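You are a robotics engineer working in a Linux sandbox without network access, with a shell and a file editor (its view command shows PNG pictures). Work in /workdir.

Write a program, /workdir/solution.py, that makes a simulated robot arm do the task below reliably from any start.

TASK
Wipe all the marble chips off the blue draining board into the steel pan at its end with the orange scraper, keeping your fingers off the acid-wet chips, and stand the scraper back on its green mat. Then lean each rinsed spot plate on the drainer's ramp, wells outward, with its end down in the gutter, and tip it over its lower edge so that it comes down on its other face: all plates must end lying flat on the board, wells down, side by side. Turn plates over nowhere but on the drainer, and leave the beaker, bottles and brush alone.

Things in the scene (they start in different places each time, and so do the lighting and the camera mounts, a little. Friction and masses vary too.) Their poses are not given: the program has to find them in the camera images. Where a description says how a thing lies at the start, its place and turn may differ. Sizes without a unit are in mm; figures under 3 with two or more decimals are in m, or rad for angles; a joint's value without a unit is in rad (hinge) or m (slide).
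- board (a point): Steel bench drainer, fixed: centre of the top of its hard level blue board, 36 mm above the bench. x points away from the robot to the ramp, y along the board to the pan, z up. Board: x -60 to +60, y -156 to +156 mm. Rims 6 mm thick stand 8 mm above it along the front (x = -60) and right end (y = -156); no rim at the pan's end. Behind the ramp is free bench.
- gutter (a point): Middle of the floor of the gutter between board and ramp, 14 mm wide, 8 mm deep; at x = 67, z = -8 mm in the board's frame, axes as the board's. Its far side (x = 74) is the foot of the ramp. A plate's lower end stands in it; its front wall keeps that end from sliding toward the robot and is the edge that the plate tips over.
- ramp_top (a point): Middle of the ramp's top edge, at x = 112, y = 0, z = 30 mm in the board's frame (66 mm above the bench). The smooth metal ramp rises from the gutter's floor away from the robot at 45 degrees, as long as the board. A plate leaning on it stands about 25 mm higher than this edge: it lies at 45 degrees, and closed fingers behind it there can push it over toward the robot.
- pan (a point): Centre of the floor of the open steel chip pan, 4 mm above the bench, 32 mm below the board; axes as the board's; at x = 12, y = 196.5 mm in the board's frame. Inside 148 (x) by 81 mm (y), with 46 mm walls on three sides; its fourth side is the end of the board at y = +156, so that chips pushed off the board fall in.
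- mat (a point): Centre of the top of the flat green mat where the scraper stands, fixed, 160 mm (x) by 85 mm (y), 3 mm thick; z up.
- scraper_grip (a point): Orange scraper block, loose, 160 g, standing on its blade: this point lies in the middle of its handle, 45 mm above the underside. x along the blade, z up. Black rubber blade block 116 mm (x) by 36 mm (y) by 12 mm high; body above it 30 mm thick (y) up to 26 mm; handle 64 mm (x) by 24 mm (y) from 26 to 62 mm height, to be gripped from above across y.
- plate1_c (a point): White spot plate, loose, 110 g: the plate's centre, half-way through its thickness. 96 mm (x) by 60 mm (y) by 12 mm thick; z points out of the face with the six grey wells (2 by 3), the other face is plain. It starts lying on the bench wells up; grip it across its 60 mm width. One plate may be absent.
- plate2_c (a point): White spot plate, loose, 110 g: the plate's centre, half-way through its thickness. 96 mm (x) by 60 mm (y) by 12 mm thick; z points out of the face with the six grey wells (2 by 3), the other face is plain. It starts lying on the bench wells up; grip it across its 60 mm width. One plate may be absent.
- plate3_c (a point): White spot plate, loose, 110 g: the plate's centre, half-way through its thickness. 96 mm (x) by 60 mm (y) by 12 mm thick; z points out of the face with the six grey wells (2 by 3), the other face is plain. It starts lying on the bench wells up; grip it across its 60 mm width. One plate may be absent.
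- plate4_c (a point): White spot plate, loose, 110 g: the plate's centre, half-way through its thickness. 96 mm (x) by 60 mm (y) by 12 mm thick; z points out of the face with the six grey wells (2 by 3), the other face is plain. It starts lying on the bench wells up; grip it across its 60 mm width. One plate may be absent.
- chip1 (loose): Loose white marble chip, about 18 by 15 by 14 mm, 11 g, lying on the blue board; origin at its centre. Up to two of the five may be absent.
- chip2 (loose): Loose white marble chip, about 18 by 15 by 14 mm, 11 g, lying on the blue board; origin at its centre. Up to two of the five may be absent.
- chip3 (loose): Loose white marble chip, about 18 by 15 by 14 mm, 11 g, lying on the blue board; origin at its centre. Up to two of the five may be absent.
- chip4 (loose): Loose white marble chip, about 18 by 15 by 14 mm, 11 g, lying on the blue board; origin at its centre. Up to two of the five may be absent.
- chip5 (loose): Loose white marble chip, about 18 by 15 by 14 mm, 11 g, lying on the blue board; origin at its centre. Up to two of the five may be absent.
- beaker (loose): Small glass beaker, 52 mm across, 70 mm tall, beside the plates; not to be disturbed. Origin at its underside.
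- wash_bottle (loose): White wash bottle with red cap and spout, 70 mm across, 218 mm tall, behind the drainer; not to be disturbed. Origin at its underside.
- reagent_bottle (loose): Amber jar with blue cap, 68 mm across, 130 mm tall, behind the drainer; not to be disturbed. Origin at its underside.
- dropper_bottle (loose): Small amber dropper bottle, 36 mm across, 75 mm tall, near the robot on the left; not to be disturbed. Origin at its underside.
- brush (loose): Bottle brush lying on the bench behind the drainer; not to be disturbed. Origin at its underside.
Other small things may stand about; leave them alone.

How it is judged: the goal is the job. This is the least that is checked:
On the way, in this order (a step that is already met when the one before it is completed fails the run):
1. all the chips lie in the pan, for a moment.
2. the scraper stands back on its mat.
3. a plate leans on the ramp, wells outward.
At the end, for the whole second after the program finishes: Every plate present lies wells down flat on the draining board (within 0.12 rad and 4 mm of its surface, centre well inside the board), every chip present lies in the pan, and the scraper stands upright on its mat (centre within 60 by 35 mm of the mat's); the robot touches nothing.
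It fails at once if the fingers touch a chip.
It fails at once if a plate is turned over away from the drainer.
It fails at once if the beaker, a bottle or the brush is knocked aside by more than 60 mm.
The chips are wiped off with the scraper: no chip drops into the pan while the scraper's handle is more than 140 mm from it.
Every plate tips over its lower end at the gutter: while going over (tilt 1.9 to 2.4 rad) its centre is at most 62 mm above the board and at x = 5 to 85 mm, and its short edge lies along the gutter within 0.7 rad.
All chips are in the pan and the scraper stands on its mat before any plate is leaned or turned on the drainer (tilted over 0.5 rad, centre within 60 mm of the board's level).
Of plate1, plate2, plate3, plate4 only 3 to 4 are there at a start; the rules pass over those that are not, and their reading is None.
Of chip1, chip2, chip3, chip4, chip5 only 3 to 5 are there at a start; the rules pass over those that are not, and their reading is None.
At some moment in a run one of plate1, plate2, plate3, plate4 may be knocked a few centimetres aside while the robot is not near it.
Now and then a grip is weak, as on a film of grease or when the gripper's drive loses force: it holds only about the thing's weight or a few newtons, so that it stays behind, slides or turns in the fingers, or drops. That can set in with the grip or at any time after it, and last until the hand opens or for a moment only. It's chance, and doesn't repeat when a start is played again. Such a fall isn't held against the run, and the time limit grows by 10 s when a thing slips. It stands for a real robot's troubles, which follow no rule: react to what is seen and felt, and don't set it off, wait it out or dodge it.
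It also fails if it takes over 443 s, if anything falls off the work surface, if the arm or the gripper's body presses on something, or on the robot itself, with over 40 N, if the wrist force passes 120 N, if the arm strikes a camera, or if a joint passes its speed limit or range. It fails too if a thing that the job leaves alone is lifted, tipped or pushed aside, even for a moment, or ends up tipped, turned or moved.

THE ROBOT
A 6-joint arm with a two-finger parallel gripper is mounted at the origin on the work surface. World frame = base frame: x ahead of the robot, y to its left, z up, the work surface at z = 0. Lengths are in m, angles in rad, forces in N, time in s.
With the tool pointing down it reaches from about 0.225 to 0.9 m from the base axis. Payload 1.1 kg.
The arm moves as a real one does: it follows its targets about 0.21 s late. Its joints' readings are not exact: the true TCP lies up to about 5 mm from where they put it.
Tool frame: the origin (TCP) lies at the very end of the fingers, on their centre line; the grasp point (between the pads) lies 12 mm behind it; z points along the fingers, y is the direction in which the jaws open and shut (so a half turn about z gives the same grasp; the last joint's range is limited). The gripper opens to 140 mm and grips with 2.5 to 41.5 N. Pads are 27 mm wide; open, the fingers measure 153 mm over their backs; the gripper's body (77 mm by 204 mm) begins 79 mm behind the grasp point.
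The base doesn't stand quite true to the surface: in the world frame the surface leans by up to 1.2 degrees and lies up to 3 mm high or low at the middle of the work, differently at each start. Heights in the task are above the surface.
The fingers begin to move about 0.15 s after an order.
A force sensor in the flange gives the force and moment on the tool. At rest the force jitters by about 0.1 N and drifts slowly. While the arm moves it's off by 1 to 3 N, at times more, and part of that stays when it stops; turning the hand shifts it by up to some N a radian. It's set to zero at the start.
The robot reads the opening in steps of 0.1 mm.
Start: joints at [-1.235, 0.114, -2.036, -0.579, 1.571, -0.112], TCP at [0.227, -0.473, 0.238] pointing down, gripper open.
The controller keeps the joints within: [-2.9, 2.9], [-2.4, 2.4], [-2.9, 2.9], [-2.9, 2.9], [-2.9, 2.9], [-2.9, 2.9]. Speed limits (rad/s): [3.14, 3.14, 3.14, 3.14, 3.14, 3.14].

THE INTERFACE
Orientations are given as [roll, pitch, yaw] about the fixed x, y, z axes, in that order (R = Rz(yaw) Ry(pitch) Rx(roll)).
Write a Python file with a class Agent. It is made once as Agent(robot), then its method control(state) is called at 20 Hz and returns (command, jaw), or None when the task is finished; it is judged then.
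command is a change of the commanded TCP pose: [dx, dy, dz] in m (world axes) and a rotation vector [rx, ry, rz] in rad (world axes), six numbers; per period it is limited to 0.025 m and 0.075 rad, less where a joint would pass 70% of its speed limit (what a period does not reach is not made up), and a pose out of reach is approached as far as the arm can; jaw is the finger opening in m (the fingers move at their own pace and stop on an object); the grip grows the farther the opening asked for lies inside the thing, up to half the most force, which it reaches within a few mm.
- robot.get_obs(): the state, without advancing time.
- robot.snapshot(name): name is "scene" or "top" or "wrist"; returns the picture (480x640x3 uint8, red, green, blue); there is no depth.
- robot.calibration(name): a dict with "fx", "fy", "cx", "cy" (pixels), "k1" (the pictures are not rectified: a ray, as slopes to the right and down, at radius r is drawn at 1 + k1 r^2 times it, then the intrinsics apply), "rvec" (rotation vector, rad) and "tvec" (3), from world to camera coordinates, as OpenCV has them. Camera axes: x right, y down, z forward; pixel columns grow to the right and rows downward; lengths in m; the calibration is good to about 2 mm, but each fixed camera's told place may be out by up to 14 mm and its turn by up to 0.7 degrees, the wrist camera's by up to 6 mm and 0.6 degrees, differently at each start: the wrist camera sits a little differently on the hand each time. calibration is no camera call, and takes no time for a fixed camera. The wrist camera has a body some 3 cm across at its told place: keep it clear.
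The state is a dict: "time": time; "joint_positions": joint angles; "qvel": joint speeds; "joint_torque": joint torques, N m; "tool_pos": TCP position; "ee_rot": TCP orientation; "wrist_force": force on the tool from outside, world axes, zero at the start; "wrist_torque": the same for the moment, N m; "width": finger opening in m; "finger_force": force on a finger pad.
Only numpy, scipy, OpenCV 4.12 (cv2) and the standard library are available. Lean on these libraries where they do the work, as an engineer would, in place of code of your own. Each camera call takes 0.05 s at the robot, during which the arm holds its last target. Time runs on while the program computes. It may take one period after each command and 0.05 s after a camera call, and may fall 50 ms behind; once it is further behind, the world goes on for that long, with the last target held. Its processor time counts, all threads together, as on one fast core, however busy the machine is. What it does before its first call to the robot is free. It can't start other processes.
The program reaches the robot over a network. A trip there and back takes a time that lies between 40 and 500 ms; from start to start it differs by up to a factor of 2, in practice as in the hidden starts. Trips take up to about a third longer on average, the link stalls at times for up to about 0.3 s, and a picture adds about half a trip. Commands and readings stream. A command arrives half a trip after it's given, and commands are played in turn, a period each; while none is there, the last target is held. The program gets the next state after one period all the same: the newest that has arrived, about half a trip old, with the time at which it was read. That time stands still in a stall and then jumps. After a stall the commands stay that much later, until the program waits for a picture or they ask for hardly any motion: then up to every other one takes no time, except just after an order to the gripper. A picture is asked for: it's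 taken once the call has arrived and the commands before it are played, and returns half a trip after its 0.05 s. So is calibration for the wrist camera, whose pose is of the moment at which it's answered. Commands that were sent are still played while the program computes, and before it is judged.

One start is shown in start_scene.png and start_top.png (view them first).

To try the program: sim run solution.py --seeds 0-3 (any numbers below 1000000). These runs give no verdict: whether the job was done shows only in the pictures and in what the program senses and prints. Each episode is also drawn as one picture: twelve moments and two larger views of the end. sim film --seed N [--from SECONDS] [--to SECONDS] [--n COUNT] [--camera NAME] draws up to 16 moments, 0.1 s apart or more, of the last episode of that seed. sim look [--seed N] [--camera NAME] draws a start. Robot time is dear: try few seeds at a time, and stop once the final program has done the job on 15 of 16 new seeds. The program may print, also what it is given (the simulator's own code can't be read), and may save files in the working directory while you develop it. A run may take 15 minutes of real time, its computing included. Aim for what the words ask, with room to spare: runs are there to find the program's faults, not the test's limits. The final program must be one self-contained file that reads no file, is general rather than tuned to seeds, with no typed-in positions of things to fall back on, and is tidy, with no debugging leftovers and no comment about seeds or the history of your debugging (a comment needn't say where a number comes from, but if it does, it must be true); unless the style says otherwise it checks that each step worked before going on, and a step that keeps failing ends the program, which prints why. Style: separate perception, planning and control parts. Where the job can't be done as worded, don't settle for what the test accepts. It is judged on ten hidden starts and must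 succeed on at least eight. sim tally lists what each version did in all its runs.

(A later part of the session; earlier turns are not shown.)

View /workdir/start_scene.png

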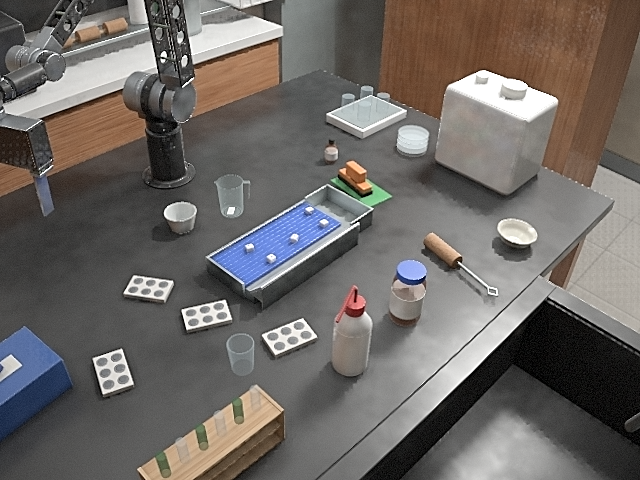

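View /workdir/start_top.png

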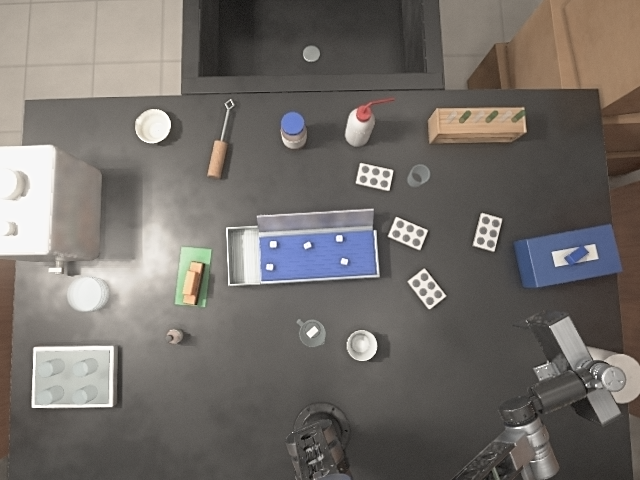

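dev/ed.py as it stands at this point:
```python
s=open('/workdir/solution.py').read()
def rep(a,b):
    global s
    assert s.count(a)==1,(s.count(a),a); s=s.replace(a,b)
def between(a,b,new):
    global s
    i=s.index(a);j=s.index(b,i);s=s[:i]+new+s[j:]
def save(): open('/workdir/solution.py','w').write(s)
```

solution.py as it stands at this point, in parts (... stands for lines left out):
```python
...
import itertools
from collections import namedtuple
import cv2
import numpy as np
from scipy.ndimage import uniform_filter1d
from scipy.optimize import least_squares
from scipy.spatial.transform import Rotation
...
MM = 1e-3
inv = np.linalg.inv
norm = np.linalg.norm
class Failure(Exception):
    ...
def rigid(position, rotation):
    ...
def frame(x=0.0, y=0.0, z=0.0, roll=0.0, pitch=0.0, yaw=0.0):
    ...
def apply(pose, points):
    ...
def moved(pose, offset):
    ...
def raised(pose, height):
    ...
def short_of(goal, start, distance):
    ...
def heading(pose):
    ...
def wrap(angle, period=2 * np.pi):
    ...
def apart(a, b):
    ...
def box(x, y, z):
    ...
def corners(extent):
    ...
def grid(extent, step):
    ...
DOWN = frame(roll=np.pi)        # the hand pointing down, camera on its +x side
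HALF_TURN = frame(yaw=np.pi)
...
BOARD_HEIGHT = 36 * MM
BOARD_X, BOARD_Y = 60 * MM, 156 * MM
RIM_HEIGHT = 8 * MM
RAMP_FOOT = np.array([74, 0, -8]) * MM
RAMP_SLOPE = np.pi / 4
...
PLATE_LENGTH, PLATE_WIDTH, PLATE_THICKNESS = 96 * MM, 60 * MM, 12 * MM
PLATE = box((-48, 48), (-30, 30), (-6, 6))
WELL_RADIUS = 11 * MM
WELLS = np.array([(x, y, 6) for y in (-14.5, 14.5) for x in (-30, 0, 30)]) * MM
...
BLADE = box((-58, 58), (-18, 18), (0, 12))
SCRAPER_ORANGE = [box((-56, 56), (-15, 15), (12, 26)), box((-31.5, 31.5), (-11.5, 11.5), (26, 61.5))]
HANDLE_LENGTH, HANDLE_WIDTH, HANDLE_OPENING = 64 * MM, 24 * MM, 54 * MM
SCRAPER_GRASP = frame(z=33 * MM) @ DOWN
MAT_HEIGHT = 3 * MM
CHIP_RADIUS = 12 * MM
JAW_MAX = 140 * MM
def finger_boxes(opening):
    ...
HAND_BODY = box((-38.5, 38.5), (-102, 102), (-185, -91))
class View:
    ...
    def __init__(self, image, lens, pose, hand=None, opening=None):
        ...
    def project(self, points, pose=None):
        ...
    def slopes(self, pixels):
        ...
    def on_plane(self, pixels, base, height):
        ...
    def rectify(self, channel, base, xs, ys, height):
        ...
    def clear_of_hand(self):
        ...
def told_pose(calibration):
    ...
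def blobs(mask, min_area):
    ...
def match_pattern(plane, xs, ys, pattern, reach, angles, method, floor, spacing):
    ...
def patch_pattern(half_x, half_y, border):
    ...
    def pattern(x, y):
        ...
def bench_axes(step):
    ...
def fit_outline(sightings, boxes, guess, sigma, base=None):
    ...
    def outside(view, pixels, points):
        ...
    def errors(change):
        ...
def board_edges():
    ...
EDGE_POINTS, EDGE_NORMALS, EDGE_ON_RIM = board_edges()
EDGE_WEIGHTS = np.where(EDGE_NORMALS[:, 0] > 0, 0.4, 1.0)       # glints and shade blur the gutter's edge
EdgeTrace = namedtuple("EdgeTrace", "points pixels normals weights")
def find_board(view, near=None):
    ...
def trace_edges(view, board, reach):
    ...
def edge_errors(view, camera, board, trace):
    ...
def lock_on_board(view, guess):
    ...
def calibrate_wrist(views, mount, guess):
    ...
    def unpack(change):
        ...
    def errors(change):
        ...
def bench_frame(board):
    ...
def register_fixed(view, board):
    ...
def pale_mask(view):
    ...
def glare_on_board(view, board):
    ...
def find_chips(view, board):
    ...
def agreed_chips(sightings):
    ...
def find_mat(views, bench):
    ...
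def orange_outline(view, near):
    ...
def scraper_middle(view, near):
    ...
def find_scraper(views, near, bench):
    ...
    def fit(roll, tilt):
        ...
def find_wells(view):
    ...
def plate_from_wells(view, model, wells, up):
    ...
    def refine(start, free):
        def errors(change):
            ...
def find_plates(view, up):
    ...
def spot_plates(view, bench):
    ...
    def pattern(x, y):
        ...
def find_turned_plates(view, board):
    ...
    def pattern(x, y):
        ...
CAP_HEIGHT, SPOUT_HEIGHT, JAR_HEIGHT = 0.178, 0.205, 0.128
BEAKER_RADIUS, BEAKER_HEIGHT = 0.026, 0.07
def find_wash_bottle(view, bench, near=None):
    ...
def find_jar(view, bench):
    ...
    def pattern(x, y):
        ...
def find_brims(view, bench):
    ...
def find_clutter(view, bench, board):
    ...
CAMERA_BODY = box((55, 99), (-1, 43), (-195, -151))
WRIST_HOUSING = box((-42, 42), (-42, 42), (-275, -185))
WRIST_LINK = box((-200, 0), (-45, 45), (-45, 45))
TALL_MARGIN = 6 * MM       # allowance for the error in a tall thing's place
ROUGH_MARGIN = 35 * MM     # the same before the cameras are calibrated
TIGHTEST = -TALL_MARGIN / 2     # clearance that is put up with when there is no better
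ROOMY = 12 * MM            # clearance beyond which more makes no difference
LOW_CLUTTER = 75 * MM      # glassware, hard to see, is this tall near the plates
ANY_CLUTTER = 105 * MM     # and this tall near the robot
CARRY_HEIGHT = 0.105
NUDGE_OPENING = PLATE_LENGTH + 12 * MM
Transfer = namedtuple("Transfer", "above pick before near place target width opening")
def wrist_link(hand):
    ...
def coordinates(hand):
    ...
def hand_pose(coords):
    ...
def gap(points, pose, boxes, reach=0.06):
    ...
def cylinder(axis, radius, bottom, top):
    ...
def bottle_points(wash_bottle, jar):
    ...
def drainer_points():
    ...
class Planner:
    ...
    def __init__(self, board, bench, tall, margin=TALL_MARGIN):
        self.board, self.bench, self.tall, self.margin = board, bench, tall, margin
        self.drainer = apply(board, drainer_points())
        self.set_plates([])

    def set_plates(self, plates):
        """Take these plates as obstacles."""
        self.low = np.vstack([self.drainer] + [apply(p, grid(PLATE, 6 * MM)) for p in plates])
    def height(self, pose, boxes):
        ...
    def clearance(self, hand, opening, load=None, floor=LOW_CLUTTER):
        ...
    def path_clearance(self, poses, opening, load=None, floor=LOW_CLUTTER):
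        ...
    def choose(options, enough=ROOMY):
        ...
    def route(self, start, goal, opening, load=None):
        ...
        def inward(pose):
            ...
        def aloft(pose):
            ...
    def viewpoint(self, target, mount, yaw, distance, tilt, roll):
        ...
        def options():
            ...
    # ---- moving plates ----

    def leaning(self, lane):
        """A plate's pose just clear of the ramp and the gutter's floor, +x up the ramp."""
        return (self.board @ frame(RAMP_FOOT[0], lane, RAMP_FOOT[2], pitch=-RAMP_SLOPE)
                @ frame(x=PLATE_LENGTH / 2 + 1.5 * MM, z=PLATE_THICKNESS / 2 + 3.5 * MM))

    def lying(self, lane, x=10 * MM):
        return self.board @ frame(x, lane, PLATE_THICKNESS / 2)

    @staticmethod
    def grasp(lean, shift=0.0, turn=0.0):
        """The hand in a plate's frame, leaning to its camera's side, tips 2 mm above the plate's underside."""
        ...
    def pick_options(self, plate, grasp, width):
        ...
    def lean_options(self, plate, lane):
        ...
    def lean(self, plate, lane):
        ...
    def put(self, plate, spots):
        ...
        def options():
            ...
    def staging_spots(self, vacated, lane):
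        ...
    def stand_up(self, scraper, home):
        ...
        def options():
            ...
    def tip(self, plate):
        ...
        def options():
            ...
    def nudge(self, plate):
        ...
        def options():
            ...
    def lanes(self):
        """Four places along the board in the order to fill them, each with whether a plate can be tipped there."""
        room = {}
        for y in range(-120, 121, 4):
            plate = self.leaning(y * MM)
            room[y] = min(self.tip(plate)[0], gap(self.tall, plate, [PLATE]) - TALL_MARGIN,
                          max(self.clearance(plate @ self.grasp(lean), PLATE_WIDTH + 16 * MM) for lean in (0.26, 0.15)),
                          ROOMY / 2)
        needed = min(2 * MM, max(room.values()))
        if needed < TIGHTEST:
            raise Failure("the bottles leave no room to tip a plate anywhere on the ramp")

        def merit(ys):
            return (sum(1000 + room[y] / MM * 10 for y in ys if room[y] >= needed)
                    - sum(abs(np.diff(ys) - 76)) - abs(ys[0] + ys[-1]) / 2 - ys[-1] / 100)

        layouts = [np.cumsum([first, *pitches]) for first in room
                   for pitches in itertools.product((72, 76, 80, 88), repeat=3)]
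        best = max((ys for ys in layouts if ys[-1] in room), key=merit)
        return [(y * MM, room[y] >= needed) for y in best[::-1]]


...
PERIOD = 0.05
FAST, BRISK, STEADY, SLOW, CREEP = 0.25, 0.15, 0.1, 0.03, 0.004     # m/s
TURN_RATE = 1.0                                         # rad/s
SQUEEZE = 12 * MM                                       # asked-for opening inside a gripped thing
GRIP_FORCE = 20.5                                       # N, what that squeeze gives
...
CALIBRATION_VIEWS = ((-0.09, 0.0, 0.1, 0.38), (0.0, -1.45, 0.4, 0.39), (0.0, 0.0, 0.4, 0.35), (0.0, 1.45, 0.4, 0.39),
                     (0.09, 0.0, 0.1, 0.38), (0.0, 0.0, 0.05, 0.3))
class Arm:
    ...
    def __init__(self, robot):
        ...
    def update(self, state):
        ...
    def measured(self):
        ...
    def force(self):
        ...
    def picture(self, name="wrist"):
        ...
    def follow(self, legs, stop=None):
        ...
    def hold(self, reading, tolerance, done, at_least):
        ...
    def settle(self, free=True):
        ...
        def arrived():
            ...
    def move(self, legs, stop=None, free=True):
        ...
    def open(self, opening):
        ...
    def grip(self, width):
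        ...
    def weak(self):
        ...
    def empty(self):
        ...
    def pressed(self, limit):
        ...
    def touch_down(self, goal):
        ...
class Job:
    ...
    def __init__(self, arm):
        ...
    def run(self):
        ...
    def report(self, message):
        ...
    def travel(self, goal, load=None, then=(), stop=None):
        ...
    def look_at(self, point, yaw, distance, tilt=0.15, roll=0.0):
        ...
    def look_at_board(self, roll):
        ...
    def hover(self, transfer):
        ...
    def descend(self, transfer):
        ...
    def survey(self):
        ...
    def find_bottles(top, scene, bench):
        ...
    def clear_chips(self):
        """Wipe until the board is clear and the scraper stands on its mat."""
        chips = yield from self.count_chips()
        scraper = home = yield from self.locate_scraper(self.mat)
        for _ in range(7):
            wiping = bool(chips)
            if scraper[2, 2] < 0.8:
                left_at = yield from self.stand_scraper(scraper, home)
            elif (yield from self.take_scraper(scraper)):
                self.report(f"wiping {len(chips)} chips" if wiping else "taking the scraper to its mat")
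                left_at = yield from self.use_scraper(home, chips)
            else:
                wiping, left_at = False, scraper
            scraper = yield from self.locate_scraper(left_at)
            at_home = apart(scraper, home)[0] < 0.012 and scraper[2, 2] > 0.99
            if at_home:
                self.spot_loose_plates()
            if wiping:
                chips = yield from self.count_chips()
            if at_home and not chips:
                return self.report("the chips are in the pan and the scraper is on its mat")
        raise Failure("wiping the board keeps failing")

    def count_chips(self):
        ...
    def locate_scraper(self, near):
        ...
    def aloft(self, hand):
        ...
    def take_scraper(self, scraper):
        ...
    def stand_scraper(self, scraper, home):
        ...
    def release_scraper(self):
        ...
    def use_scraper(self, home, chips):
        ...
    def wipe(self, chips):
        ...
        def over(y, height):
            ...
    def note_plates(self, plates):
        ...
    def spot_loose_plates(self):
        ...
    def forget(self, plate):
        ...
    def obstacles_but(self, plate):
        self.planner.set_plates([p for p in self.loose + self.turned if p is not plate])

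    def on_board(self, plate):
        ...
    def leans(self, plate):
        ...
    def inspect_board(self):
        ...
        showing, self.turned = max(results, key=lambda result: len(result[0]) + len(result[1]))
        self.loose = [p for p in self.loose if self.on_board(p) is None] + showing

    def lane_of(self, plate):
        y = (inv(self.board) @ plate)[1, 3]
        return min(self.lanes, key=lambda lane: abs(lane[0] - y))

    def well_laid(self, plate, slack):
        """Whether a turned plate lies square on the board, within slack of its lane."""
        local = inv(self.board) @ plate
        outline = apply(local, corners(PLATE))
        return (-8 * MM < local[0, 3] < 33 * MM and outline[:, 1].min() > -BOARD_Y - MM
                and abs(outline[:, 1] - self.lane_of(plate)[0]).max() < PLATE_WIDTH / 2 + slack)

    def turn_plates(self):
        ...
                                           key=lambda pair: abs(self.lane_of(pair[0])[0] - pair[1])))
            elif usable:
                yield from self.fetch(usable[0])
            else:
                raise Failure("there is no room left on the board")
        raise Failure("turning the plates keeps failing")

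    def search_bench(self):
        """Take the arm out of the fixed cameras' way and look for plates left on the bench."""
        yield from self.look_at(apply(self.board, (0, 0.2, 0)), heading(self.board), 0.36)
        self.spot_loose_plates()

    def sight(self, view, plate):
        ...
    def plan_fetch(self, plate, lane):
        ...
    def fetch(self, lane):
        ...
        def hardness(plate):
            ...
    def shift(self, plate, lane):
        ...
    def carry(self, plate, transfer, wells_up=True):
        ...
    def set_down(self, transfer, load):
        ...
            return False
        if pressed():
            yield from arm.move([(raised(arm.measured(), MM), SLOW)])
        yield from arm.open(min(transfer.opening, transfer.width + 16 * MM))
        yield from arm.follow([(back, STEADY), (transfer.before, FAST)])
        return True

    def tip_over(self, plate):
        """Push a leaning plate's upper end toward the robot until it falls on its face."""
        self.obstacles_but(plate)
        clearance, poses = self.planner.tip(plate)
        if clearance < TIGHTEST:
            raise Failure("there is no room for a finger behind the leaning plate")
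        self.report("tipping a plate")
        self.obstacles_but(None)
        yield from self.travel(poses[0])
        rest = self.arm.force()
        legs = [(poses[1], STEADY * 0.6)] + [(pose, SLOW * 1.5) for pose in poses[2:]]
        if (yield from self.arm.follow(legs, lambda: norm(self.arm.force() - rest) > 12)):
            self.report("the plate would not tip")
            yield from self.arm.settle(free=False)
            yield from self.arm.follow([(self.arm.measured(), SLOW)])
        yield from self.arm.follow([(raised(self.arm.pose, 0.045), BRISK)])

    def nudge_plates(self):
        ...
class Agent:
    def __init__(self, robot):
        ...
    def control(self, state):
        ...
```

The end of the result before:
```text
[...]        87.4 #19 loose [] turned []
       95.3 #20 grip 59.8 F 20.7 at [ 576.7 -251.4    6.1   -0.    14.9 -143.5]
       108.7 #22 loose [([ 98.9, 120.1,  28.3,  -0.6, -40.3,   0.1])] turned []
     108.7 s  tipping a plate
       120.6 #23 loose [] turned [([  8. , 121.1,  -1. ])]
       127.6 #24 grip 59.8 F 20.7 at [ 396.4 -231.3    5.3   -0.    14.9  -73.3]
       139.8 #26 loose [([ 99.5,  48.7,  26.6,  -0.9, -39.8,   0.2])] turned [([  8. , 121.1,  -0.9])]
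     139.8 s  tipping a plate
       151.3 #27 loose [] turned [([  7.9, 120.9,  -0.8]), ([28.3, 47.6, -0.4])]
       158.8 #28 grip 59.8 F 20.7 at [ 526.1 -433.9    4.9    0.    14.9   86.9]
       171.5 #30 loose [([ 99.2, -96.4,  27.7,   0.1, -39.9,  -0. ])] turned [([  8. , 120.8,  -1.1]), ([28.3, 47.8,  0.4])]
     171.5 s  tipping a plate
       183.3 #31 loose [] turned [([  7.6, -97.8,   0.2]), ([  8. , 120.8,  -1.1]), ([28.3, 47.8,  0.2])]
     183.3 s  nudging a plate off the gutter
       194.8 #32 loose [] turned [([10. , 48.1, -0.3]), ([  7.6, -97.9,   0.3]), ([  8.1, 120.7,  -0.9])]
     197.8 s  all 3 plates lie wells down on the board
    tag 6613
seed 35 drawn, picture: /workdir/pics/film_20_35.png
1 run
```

```bash
cd /workdir/dev; python3 - <<'E'
from ed import *
import ed
rep('''    def lying(self''','''    def resting(self, lane):
        """Where a leaning plate comes to rest once it has slid against the gutter's front wall."""
        return self.board @ frame(99.3 * MM, lane, 27.4 * MM, pitch=-0.693)

    def lying(self''')
rep("room[y] = min(self.tip(plate)[0], gap(","room[y] = min(self.tip(self.resting(y * MM))[0], gap(")
rep('''        self.set_plates([])

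    def set_plates(self, plates):
        """Take these plates as obstacles."""
        self.low = np.vstack([self.drainer] + [apply(p, grid(PLATE, 6 * MM)) for p in plates])''','''        self.avoid()

    def avoid(self, plates=(), chips=()):
        """Take these plates (poses) and chips (places on the board) as obstacles, besides the drainer."""
        around_chip = grid(box((-12, 12), (-12, 12), (-7, 9)), 6 * MM)
        self.low = np.vstack([self.drainer] + [apply(plate, grid(PLATE, 6 * MM)) for plate in plates]
                             + [apply(self.board, chip + around_chip) for chip in chips])''')
rep("self.planner.set_plates(","self.planner.avoid(")
rep('''            wiping = bool(chips)
''','''            wiping = bool(chips)
            self.planner.avoid(chips=chips)
''')
between("    def well_laid(self","    def search_bench(",'''    def well_laid(self, plate):
        """Whether a turned plate lies square on the board, within its lane."""
        local = inv(self.board) @ plate
        sides = apply(local, corners(PLATE))[:, 1]
        return (-8 * MM < local[0, 3] < 33 * MM and sides.min() > -BOARD_Y - MM
                and abs(sides - self.lane_of(plate)[0]).max() < PLATE_WIDTH / 2 + 9 * MM)

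    def ready_to_tip(self):
        """(plate, hand poses) for a leaning plate that has room behind it and an empty lane before it, or None."""
        for plate in filter(self.leans, self.loose):
            lane = self.lane_of(plate)
            if lane in map(self.lane_of, self.turned) or abs((inv(self.board) @ plate)[1, 3] - lane[0]) > 8 * MM:
                continue
            self.obstacles_but(plate)
            clearance, poses = self.planner.tip(plate)
            if clearance > TIGHTEST:
                return poses
            self.lanes[self.lanes.index(lane)] = (lane[0], False)
        return None

    def turn_plates(self):
        """Look, and do the most urgent thing, until all plates lie turned on the board."""
        count, tidied = max(len(self.loose), 3), False
        self.report(f"{len(self.loose)} plates on the bench")
        for _ in range(26):
            yield from self.inspect_board()
            tipping = self.ready_to_tip()
            astray = [plate for plate in self.turned if not self.well_laid(plate)]
            if tipping is not None:
                yield from self.tip_over(tipping)
            elif astray:
                yield from self.shift(astray[0], self.lane_of(astray[0])[0])
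            elif self.loose:
                yield from self.start_next_plate()
            elif not tidied:
                yield from self.search_bench()
                tidied = not self.loose
                if tidied:
                    yield from self.nudge_plates()
            elif len(self.turned) < count:
                raise Failure("a plate is missing")
            else:
                return self.report(f"all {len(self.turned)} plates lie wells down on the board")
        raise Failure("turning the plates keeps failing")

    def start_next_plate(self):
        """Fetch a plate; but first, if it is needed, clear a lane in which plates can be tipped."""
        taken = [self.lane_of(plate) for plate in self.turned]
        usable = [y for y, free in self.lanes if free and (y, free) not in taken]
        blocked = [y for y, free in self.lanes if not free and (y, free) not in taken]
        movable = [plate for plate in self.turned if self.lane_of(plate)[1]]
        if blocked and movable and len(usable) < len(self.loose):
            yield from self.shift(*min(itertools.product(movable, blocked),
                                       key=lambda pair: abs(self.lane_of(pair[0])[0] - pair[1])))
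        elif usable:
            yield from self.fetch(usable[0])
        else:
            raise Failure("there is no room left on the board")

''')
rep('''        """(plate, hand poses) for a leaning plate that has room behind it and an empty lane before it, or None."""''','''        """Hand poses to tip a leaning plate that has room behind it and an empty lane before it, or None."""''')
between("    def tip_over(self, plate):",'        self.report("tipping a plate")','''    def tip_over(self, poses):
        """Push a leaning plate's upper end toward the robot until it falls on its face."""
''')
save()
E
cd ..; sim film --seed 21 --from 189.3 --to 193 --n 16 --camera wrist; sed -n '/^# Control/,$p' solution.py
```

```text
picture: /workdir/pics/part_0_21.png
# Control
# =============================================================================

PERIOD = 0.05
FAST, BRISK, STEADY, SLOW, CREEP = 0.25, 0.15, 0.1, 0.03, 0.004     # m/s
TURN_RATE = 1.0                                         # rad/s
SQUEEZE = 12 * MM                                       # asked-for opening inside a gripped thing
GRIP_FORCE = 20.5                                       # N, what that squeeze gives

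# Views of the board (y aimed at, yaw, tilt, distance): the shifts show the
# camera's turn on the hand, the yaws and tilts its place.
CALIBRATION_VIEWS = ((-0.09, 0.0, 0.1, 0.38), (0.0, -1.45, 0.4, 0.39), (0.0, 0.0, 0.4, 0.35), (0.0, 1.45, 0.4, 0.39),
                     (0.09, 0.0, 0.1, 0.38), (0.0, 0.0, 0.05, 0.3))


class Arm:
    """Motions, as generators that yield one (command, jaw) pair per period."""

    def __init__(self, robot):
        self.robot = robot
        self.state = robot.get_obs()
        self.pose = self.measured()         # as commanded
        self.held_at = self.pose            # where the fingers last felt something
        self.jaw = JAW_MAX
        self.lenses = {name: robot.calibration(name) for name in ("top", "scene", "wrist")}
        self.fixed = {name: told_pose(self.lenses[name]) for name in ("top", "scene")}
        self.mount = inv(self.pose) @ told_pose(self.lenses["wrist"])

    def update(self, state):
        self.state = state
        if state["finger_force"] > 1:
            self.held_at = self.measured()

    def measured(self):
        return rigid(self.state["tool_pos"], Rotation.from_euler("xyz", self.state["ee_rot"]))

    def force(self):
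        return np.array(self.state["wrist_force"])

    def picture(self, name="wrist"):
        image = self.robot.snapshot(name)
        if name != "wrist":
            return View(image, self.lenses[name], self.fixed[name])
        self.state = self.robot.get_obs()
        hand = self.measured()
        return View(image, self.lenses[name], hand @ self.mount, hand, self.state["width"])

    def follow(self, legs, stop=None):
        """Pass smoothly through (pose, speed) legs; returns True if stop() cut the motion short."""
        points = np.array([coordinates(pose) for pose in [self.pose] + [pose for pose, _ in legs]])
        steps = np.diff(points, axis=0)
        durations = np.maximum(norm(steps[:, :3], axis=1) / [speed for _, speed in legs],
                               norm(steps[:, 3:], axis=1) / TURN_RATE)
        knots = np.r_[0, np.cumsum(durations + 1e-6)]
        times = np.arange(-4, knots[-1] / PERIOD + 5) * PERIOD
        path = np.array([np.interp(times, knots, column) for column in points.T])
        for _ in range(2):
            path = uniform_filter1d(path, 5, mode="nearest")
        for coords in path.T[1:]:
            if stop is not None and stop():
                return True
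            previous, self.pose = self.pose, hand_pose(coords)
            turn = Rotation.from_matrix(self.pose[:3, :3] @ previous[:3, :3].T).as_rotvec()
            yield np.r_[self.pose[:3, 3] - previous[:3, 3], turn], self.jaw
        return False

    def hold(self, reading, tolerance, done, at_least):
        """Hold still until a reading is steady and done(), or has long been steady."""
        start = since = self.state["time"]
        anchor = reading()
        while True:
            yield np.zeros(6), self.jaw
            now = self.state["time"]
            if norm(reading() - anchor) > tolerance:
                anchor, since = reading(), now
            if now - since > 1.3 or now - start > 6 or (now - start > at_least and now - since > 0.12 and done()):
                return

    def settle(self, free=True):
        """Wait for the arm to catch up; if it is free, take its reading as the commanded pose."""
        def arrived():
            distance, angle = apart(self.measured(), self.pose)
            return distance < (2.5 if free else 6) * MM and angle < 0.015

        yield from self.hold(lambda: apply(self.measured(), (0.1, 0, 0)), 0.2 * MM, arrived, 0.4 if free else 0.8)
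        if free:
            self.pose = self.measured()

    def move(self, legs, stop=None, free=True):
        stopped = yield from self.follow(legs, stop)
        yield from self.settle(free)
        return stopped

    def open(self, opening):
        self.jaw = opening
        yield from self.hold(lambda: self.state["width"], 0.3 * MM, lambda: abs(self.state["width"] - opening) < 2 * MM, 0.3)

    def grip(self, width):
        """Close on a thing; returns whether something of its width is held."""
        self.jaw = width - SQUEEZE
        yield from self.hold(lambda: self.state["width"], 0.3 * MM, lambda: self.state["width"] < width + 3 * MM, 0.5)
        return abs(self.state["width"] - width) < 4 * MM and not self.weak()

    def weak(self):
        """Whether the fingers press with much less than their full grip."""
        return self.state["finger_force"] < 0.75 * GRIP_FORCE

    def empty(self):
        """Whether the fingers have closed on nothing."""
        return self.state["width"] < self.jaw + SQUEEZE / 2

    def pressed(self, limit):
        """A test for an upward force that has grown by more than limit."""
        rest = self.force()[2]
        return lambda: self.force()[2] - rest > limit

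    def touch_down(self, goal):
        """Feel for a surface that should be met at goal; returns the pose at contact, or None."""
        pressed = self.pressed(4.5)
        legs = [(raised(goal, min(self.pose[2, 3] - goal[2, 3], 0.03)), STEADY), (raised(goal, 4 * MM), SLOW / 2)]
        yield from self.move(legs, pressed, free=False)
        if not pressed():
            pressed = self.pressed(3.5)
            yield from self.move([(raised(goal, -5 * MM), CREEP)], pressed, free=False)
        return self.measured() if pressed() else None


class Job:
    """The sequence of the task; every step is checked before the next."""

    def __init__(self, arm):
        self.arm = arm
        self.board = self.bench = self.planner = None
        self.mat = self.tall = None
        self.lanes = []
        self.rolls = [0.0, 0.33, -0.33]     # ways to look at the board, the one with least glare first
        self.loose = []         # plates last seen with their wells showing
        self.turned = []        # plates lying wells down on the board
        self.vacated = []       # places on the bench that plates have left

    def run(self):
        yield from self.survey()
        yield from self.clear_chips()
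        yield from self.turn_plates()

    def report(self, message):
        print(f"{self.arm.state['time']:6.1f} s  {message}")

    def travel(self, goal, load=None, then=(), stop=None):
        opening = max(self.arm.jaw, self.arm.state["width"])
        poses = self.planner.route(self.arm.pose, goal, opening, load)
        return (yield from self.arm.move([(pose, FAST) for pose in poses] + list(then), stop))

    def look_at(self, point, yaw, distance, tilt=0.15, roll=0.0):
        self.arm.jaw = JAW_MAX
        yield from self.travel(self.planner.viewpoint(point, self.arm.mount, yaw, distance, tilt, roll))
        return self.arm.picture()

    def look_at_board(self, roll):
        return (yield from self.look_at(apply(self.board, (0.04, 0, 0)), heading(self.board), 0.38, 0.3, roll))

    def hover(self, transfer):
        self.arm.jaw = transfer.opening
        distance, angle = apart(self.arm.pose, transfer.above)
        if distance > 0.012 or angle > 0.06:
            yield from self.travel(transfer.above)

    def descend(self, transfer):
        """Bring the open fingers round a thing, backing off a little if they meet the surface."""
        arm = self.arm
        yield from self.hover(transfer)
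        pressed = arm.pressed(8)
        close = short_of(transfer.pick, transfer.above, 16 * MM)
        yield from arm.move([(transfer.above, STEADY), (close, BRISK), (transfer.pick, SLOW)], free=False)
        if pressed():
            yield from arm.move([(raised(arm.measured(), 1.5 * MM), SLOW)])

    # ---- survey ----

    def survey(self):
        """Find the drainer, calibrate the cameras on it, and map the tall things."""
        arm = self.arm
        top, scene = arm.picture("top"), arm.picture("scene")
        board = find_board(top)
        bench = bench_frame(board)
        bottles = self.find_bottles(top, scene, bench)
        self.planner = Planner(board, bench, apply(bench, bottle_points(*bottles)), ROUGH_MARGIN)
        views = []
        for y, yaw, tilt, distance in CALIBRATION_VIEWS:
            views.append((yield from self.look_at(apply(board, (0, y, 0)), heading(board) + yaw, distance, tilt)))
        arm.mount, self.board, error = calibrate_wrist(views, arm.mount, board)
        if error > 0.8:
            raise Failure("the views of the board do not agree")
        self.bench = bench_frame(self.board)
        for name, view in (("top", top), ("scene", scene)):
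            try:
                view.pose = arm.fixed[name] = register_fixed(view, self.board)
            except Failure:
                self.report(f"the {name} camera keeps its told pose")

        wash_bottle, jar = self.find_bottles(top, scene, self.bench)
        clutter = find_clutter(top, self.bench, self.board)
        self.planner = Planner(self.board, self.bench, apply(self.bench, bottle_points(wash_bottle, jar)))
        between = apply(self.bench, (*(2 * wash_bottle[0] + jar) / 3, CAP_HEIGHT))
        view = yield from self.look_at(between, 0.0, max(0.28, 1.1 * norm(wash_bottle[0] - jar)), 0.3)
        wash_bottle = find_wash_bottle(view, self.bench, wash_bottle[0]) or wash_bottle
        closer = find_jar(view, self.bench)
        if closer is not None and norm(closer - jar) < 0.025:
            jar = closer
        self.tall = np.vstack([apply(self.bench, bottle_points(wash_bottle, jar)), clutter])
        self.planner = Planner(self.board, self.bench, self.tall)
        self.lanes = self.planner.lanes()
        self.mat = find_mat([top, scene], self.bench)

    @staticmethod
    def find_bottles(top, scene, bench):
        wash_bottle = find_wash_bottle(top, bench) or find_wash_bottle(scene, bench)
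        jars = [jar for jar in (find_jar(top, bench), find_jar(scene, bench)) if jar is not None]
        if wash_bottle is None or not jars:
            raise Failure("the bottles that must be avoided are not to be seen")
        return wash_bottle, jars[0]

    # ---- chips ----

    def clear_chips(self):
        """Wipe until the board is clear and the scraper stands on its mat."""
        chips = yield from self.count_chips()
        scraper = home = yield from self.locate_scraper(self.mat)
        for _ in range(7):
            wiping = bool(chips)
            self.planner.avoid(chips=chips)
            if scraper[2, 2] < 0.8:
                left_at = yield from self.stand_scraper(scraper, home)
            elif (yield from self.take_scraper(scraper)):
                self.report(f"wiping {len(chips)} chips" if wiping else "taking the scraper to its mat")
                left_at = yield from self.use_scraper(home, chips)
            else:
                wiping, left_at = False, scraper
            scraper = yield from self.locate_scraper(left_at)
            at_home = apart(scraper, home)[0] < 0.012 and scraper[2, 2] > 0.99
            if at_home:
                self.spot_loose_plates()
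            if wiping:
                chips = yield from self.count_chips()
            if at_home and not chips:
                return self.report("the chips are in the pan and the scraper is on its mat")
        raise Failure("wiping the board keeps failing")

    def count_chips(self):
        """The chips left on the drainer; anything doubtful is looked at from three sides."""
        glare, sightings = {}, []
        for roll in self.rolls:
            view = yield from self.look_at_board(roll)
            glare[roll] = glare_on_board(view, self.board)
            sightings.append(find_chips(view, self.board))
            if len(sightings) == 1 and not sightings[0] and glare[roll] < 0.004:
                return []
        self.rolls.sort(key=lambda roll: round(glare[roll] / 0.01))
        return agreed_chips(sightings)

    def locate_scraper(self, near):
        """The scraper's pose, looked for about a given place."""
        x, y, _ = apply(inv(self.bench), near[:3, 3])
        middle = apply(self.bench, (x, y, 0.04))
        views = []
        for yaw, tilt, distance in ((0.0, 0.1, 0.31), (1.0, 0.55, 0.33), (-0.4, 0.55, 0.33), (0.6, 0.1, 0.36)):
            views.append((yield from self.look_at(middle - (0, 0.03, 0), heading(self.board) + yaw, distance, tilt)))
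            scraper = find_scraper(views, middle, self.bench)
            if scraper is not None:
                return scraper
            seen = scraper_middle(views[-1], middle)
            middle = middle if seen is None else seen
        raise Failure("the scraper is not to be found")

    def aloft(self, hand):
        """A hand pose raised so that the scraper in it passes over the small things."""
        return raised(hand, max(0.12 - apply(inv(self.bench), hand[:3, 3])[2], 0.02))

    def take_scraper(self, scraper):
        """Grip the scraper's handle from above; returns whether it is held."""
        pick = scraper @ SCRAPER_GRASP
        self.arm.jaw = HANDLE_OPENING
        yield from self.travel(self.aloft(pick), then=[(pick, STEADY)])
        if (yield from self.arm.grip(HANDLE_WIDTH)):
            return True
        self.report("the grip on the scraper is weak")
        yield from self.release_scraper()
        return False

    def stand_scraper(self, scraper, home):
        """Stand a fallen scraper on its mat; returns the place where it was left or lost."""
        arm = self.arm
        clearance, transfer = self.planner.stand_up(scraper, home)
        if clearance < 0:
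            raise Failure("the scraper has fallen where the hand cannot take it")
        self.report("standing the fallen scraper up")
        yield from self.descend(transfer)
        left_at = scraper
        if (yield from arm.grip(transfer.width)):
            route = self.planner.route(transfer.above, transfer.before, transfer.width)
            yield from arm.move([(pose, BRISK) for pose in [transfer.above] + route], arm.empty)
            left_at = arm.held_at if arm.empty() else home
            if not arm.empty():
                yield from arm.touch_down(transfer.place)
        yield from arm.open(transfer.opening)
        yield from arm.follow([(raised(arm.pose, 0.1), STEADY)])
        return left_at

    def release_scraper(self):
        yield from self.arm.follow([(self.arm.measured(), SLOW)])
        yield from self.arm.open(HANDLE_OPENING)
        yield from self.arm.follow([(raised(self.aloft(self.arm.pose), 0.02), BRISK)])

    def use_scraper(self, home, chips):
        """Wipe any chips off and stand the scraper at home; returns the place where it was left or lost."""
< truncated lines 317-334 >
...    arm = self.arm
        x = np.clip(max(chip[0] for chip in chips) - 50 * MM, 6 * MM, 18 * MM)
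        half = BLADE[1, 1]
        clear_of_rim = -BOARD_Y + half + 4 * MM
        behind_chips = min(chip[1] for chip in chips) - CHIP_RADIUS - half - 4 * MM
        strokes = [(clear_of_rim, 0.0, BOARD_Y - half + 7 * MM)]
        if behind_chips < clear_of_rim:     # no room for the blade: begin with it on top of the rim
            strokes.insert(0, (np.clip(behind_chips, -BOARD_Y - half - 3 * MM, -BOARD_Y + half - 4 * MM),
                               RIM_HEIGHT, clear_of_rim))

        def over(y, height):
            return self.board @ frame(x, y, height) @ SCRAPER_GRASP

        legs = [(self.aloft(arm.pose), BRISK)]
        if (inv(self.board) @ arm.pose)[1, 3] > BOARD_Y:
            legs += [(over(0.19, 0.052), FAST), (over(0.12, 0.028), FAST)]
        yield from arm.move(legs + [(over(strokes[0][0], 0.028), FAST)], arm.empty)
        if arm.empty():
            return
        for begin, level, end in strokes:
            contact = yield from arm.touch_down(over(begin, level))
            if contact is not None:
                felt = (inv(self.board) @ contact @ inv(SCRAPER_GRASP))[2, 3]
                if felt > level + 7 * MM:
                    return self.report("the scraper has slid in the fingers")
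                level = felt
            yield from arm.move([(over(begin, level + 1.5 * MM), SLOW)])
            rest = arm.force()
            if (yield from arm.move([(over(end, level + 1.5 * MM), 0.06)],
                                    lambda: arm.empty() or norm(arm.force() - rest) > 25)):
                return self.report("the wipe was cut short")

    # ---- plates ----

    def note_plates(self, plates):
        """Record newly seen plates in place of the older sightings nearest to them."""
        for plate in plates:
            self.loose = [p for p in self.loose if apart(p, plate)[0] > 0.055]
        self.loose += plates

    def spot_loose_plates(self):
        """Find the plates on the bench, and the glassware among them, with the fixed cameras."""
        scene, top = self.arm.picture("scene"), self.arm.picture("top")
        self.loose = []
        for view in (scene, top):
            self.note_plates([p for p in spot_plates(view, self.bench) if self.on_board(p) is None])
        glass = []
        for axis in find_brims(top, self.bench):
            brim = self.bench @ frame(*axis)
            known = self.on_board(brim) is not None or norm(self.tall - brim[:3, 3], axis=1).min() < BEAKER_RADIUS
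            if not known and 0.065 < min((apart(brim, p)[0] for p in self.loose), default=1) < 0.2:
                glass.append(apply(self.bench, cylinder(axis, BEAKER_RADIUS, 0, BEAKER_HEIGHT - TALL_MARGIN)))
        self.planner.tall = np.vstack([self.tall] + glass)

    def forget(self, plate):
        self.loose = [p for p in self.loose if p is not plate]

    def obstacles_but(self, plate):
        self.planner.avoid([p for p in self.loose + self.turned if p is not plate])

    def on_board(self, plate):
        """A plate's pose in the board's frame if it is over the drainer, else None."""
        local = inv(self.board) @ plate
        return local if -0.07 < local[0, 3] < 0.13 and abs(local[1, 3]) < 0.17 else None

    def leans(self, plate):
        """Whether a plate stands in the gutter, square enough to be tipped."""
        local = self.on_board(plate)
        return (local is not None and 0.055 < local[0, 3] < 0.108 and 0.015 < local[2, 3] < 0.05
                and local[0, 2] < -0.55 and abs(local[1, 1]) > 0.97)

    def inspect_board(self):
        """Update what is known of the plates on the drainer, trying other sides if one is missed."""
        self.obstacles_but(None)
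        expected = len(self.turned) + sum(self.on_board(p) is not None for p in self.loose)
        results = []
        for roll in self.rolls:
            view = yield from self.look_at_board(roll)
            showing = [p for p in find_plates(view, self.bench) if self.on_board(p) is not None]
            turned = [p for p in find_turned_plates(view, self.board)
                      if all(apart(p, other)[0] > 0.03 for other in showing)]
            results.append((showing, turned))
            if len(showing) + len(turned) >= expected:
                break
        showing, self.turned = max(results, key=lambda result: len(result[0]) + len(result[1]))
        self.loose = [p for p in self.loose if self.on_board(p) is None] + showing

    def lane_of(self, plate):
        y = (inv(self.board) @ plate)[1, 3]
        return min(self.lanes, key=lambda lane: abs(lane[0] - y))

    def well_laid(self, plate):
        """Whether a turned plate lies square on the board, within its lane."""
        local = inv(self.board) @ plate
        sides = apply(local, corners(PLATE))[:, 1]
        return (-8 * MM < local[0, 3] < 33 * MM and sides.min() > -BOARD_Y - MM
                and abs(sides - self.lane_of(plate)[0]).max() < PLATE_WIDTH / 2 + 9 * MM)

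    def ready_to_tip(self):
        """Hand poses to tip a leaning plate that has room behind it and an empty lane before it, or None."""
        for plate in filter(self.leans, self.loose):
            lane = self.lane_of(plate)
            if lane in map(self.lane_of, self.turned) or abs((inv(self.board) @ plate)[1, 3] - lane[0]) > 8 * MM:
                continue
            self.obstacles_but(plate)
            clearance, poses = self.planner.tip(plate)
            if clearance > TIGHTEST:
                return poses
            self.lanes[self.lanes.index(lane)] = (lane[0], False)
        return None

    def turn_plates(self):
        """Look, and do the most urgent thing, until all plates lie turned on the board."""
        count, tidied = max(len(self.loose), 3), False
        self.report(f"{len(self.loose)} plates on the bench")
        for _ in range(26):
            yield from self.inspect_board()
            tipping = self.ready_to_tip()
            astray = [plate for plate in self.turned if not self.well_laid(plate)]
            if tipping is not None:
                yield from self.tip_over(tipping)
            elif astray:
                yield from self.shift(astray[0], self.lane_of(astray[0])[0])
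            elif self.loose:
                yield from self.start_next_plate()
            elif not tidied:
                yield from self.search_bench()
                tidied = not self.loose
                if tidied:
                    yield from self.nudge_plates()
            elif len(self.turned) < count:
                raise Failure("a plate is missing")
            else:
                return self.report(f"all {len(self.turned)} plates lie wells down on the board")
        raise Failure("turning the plates keeps failing")

    def start_next_plate(self):
        """Fetch a plate; but first, if it is needed, clear a lane in which plates can be tipped."""
        taken = [self.lane_of(plate) for plate in self.turned]
        usable = [y for y, free in self.lanes if free and (y, free) not in taken]
        blocked = [y for y, free in self.lanes if not free and (y, free) not in taken]
        movable = [plate for plate in self.turned if self.lane_of(plate)[1]]
        if blocked and movable and len(usable) < len(self.loose):
            yield from self.shift(*min(itertools.product(movable, blocked),
                                       key=lambda pair: abs(self.lane_of(pair[0])[0] - pair[1])))
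        elif usable:
            yield from self.fetch(usable[0])
        else:
            raise Failure("there is no room left on the board")

    def search_bench(self):
        """Take the arm out of the fixed cameras' way and look for plates left on the bench."""
        yield from self.look_at(apply(self.board, (0, 0.2, 0)), heading(self.board), 0.36)
        self.spot_loose_plates()

    def sight(self, view, plate):
        """The plate as a new view shows it, or None if it does not."""
        plates = find_plates(view, self.bench)
        nearest = min(plates, key=lambda p: apart(p, plate)[0], default=None)
        found = nearest is not None and apart(nearest, plate)[0] < 0.06
        if found:
            self.forget(plate)
        self.note_plates(plates)
        return nearest if found else None

    def plan_fetch(self, plate, lane):
        """A transfer to the ramp, or failing that to a place where the plate can be gripped for one."""
        self.obstacles_but(plate)
        plan = self.planner.lean(plate, lane)
        if plan[0] < 0:
            staged = self.planner.put(plate, self.planner.staging_spots(self.vacated, lane))
            plan = max(plan, staged, key=lambda option: option[0])
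        return plan[1] if plan[0] > TIGHTEST else None

    def fetch(self, lane):
        """Bring the handiest loose plate to the ramp."""
        def hardness(plate):
            self.obstacles_but(plate)
            return (self.on_board(plate) is None, self.planner.lean(plate, lane)[0] < 0, apart(plate, self.board)[0])

        plate = min(self.loose, key=hardness)
        for _ in range(4):
            transfer = self.plan_fetch(plate, lane)
            seen = None
            if transfer is not None:
                yield from self.hover(transfer)
                seen = self.sight(self.arm.picture(), plate)
            for tilt, roll, distance in ((0.3, 0.0, 0.33), (0.1, 0.4, 0.33), (0.1, -0.4, 0.4)):
                if seen is None:
                    bearing = np.arctan2(plate[1, 3], plate[0, 3])
                    seen = self.sight((yield from self.look_at(plate[:3, 3], bearing, distance, tilt, roll)), plate)
            if seen is None:
                self.report("a plate is not where it was")
                return self.forget(plate)
            stayed, plate = apart(seen, plate)[0] < 0.02, seen
            transfer = self.plan_fetch(plate, lane)
            if transfer is not None and stayed:
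                return (yield from self.carry(plate, transfer))
        raise Failure("a plate lies where the hand cannot grip it safely")

    def shift(self, plate, lane):
        """Move a turned plate to a lane."""
        self.obstacles_but(plate)
        clearance, transfer = self.planner.put(plate, [self.planner.lying(lane)])
        if clearance < 0:
            raise Failure("a turned plate cannot be moved to its place")
        self.report("moving a turned plate to its place")
        yield from self.carry(plate, transfer, wells_up=False)

    def carry(self, plate, transfer, wells_up=True):
        """Grip a plate, carry it and let it go; if it slips, look for it."""
        arm = self.arm
        load = inv(transfer.place) @ transfer.target
        yield from self.descend(transfer)
        self.forget(plate)
        arrived = False
        if (yield from arm.grip(transfer.width)):
            route = self.planner.route(transfer.above, transfer.before, transfer.width, load)
            legs = [(transfer.above, BRISK)] + [(pose, FAST) for pose in route]
            if transfer.near is not None:
                legs.append((transfer.near, STEADY))
            yield from arm.move(legs, arm.empty)
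            if not arm.empty():
                arrived = yield from self.set_down(transfer, load)
        if arrived:
            if self.on_board(plate) is None:
                self.vacated.append(plate)
            if wells_up:
                self.loose.append(transfer.target)
            return
        self.report("a plate has slipped")
        lost = arm.held_at
        yield from arm.open(transfer.opening)
        yield from arm.move([(raised(arm.pose, max(transfer.above[2, 3] - arm.pose[2, 3], 0)), STEADY)])
        if wells_up:
            x, y, _ = apply(inv(self.bench), lost[:3, 3])
            view = yield from self.look_at(apply(self.bench, (x, y, 0)), np.arctan2(y, x), 0.4)
            self.note_plates(find_plates(view, self.bench))

    def set_down(self, transfer, load):
        """Put the held plate at its target, allowing for how it sits in the fingers; False if it fell."""
        arm = self.arm
        place = transfer.place
        if transfer.near is not None:
            view = arm.picture()
            for plate in find_plates(view, view.hand @ load):
                seen = min((inv(view.hand) @ p for p in (plate, plate @ HALF_TURN)), key=lambda p: apart(p, load)[1])
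                corrected = transfer.target @ inv(seen)
                if apart(seen, load)[0] < 0.03 and self.planner.clearance(corrected, transfer.width) >= TIGHTEST:
                    place = corrected
        back = arm.pose
        close = short_of(place, back, 12 * MM)
        pressed = arm.pressed(8)
        yield from arm.move([(close, STEADY), (place, SLOW * 0.7)], lambda: pressed() or arm.empty(), free=False)
        if arm.empty():
            return False
        if pressed():
            yield from arm.move([(raised(arm.measured(), MM), SLOW)])
        yield from arm.open(min(transfer.opening, transfer.width + 16 * MM))
        yield from arm.follow([(back, STEADY), (transfer.before, FAST)])
        return True

    def tip_over(self, poses):
        """Push a leaning plate's upper end toward the robot until it falls on its face."""
        self.report("tipping a plate")
        self.obstacles_but(None)
        yield from self.travel(poses[0])
        rest = self.arm.force()
        legs = [(poses[1], STEADY * 0.6)] + [(pose, SLOW * 1.5) for pose in poses[2:]]
        if (yield from self.arm.follow(legs, lambda: norm(self.arm.force() - rest) > 12)):
            self.report("the plate would not tip")
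            yield from self.arm.settle(free=False)
            yield from self.arm.follow([(self.arm.measured(), SLOW)])
        yield from self.arm.follow([(raised(self.arm.pose, 0.045), BRISK)])

    def nudge_plates(self):
        """Push the plates that overhang the gutter fully onto the board."""
        for plate in sorted(self.turned, key=self.lane_of):
            self.obstacles_but(plate)
            clearance, poses = self.planner.nudge(plate)
            if clearance < 0 or (inv(self.board) @ plate)[0, 3] + PLATE_LENGTH / 2 < BOARD_X + 5 * MM:
                continue
            self.report("nudging a plate off the gutter")
            self.arm.jaw = NUDGE_OPENING
            yield from self.travel(poses[0])
            yield from self.arm.move([(poses[1], SLOW)], free=False)
            yield from self.arm.move([(poses[2], SLOW)], free=False)
            yield from self.arm.follow([(poses[3], STEADY)])


class Agent:
    def __init__(self, robot):
        self.arm = Arm(robot)
        self.job = Job(self.arm)
        self.steps = self.job.run()

    def control(self, state):
        self.arm.update(state)
        try:
            return next(self.steps, None)
        except Failure as reason:
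            self.job.report(f"stopping: {reason}")
            return None
```

View /workdir/pics/part_0_21.png

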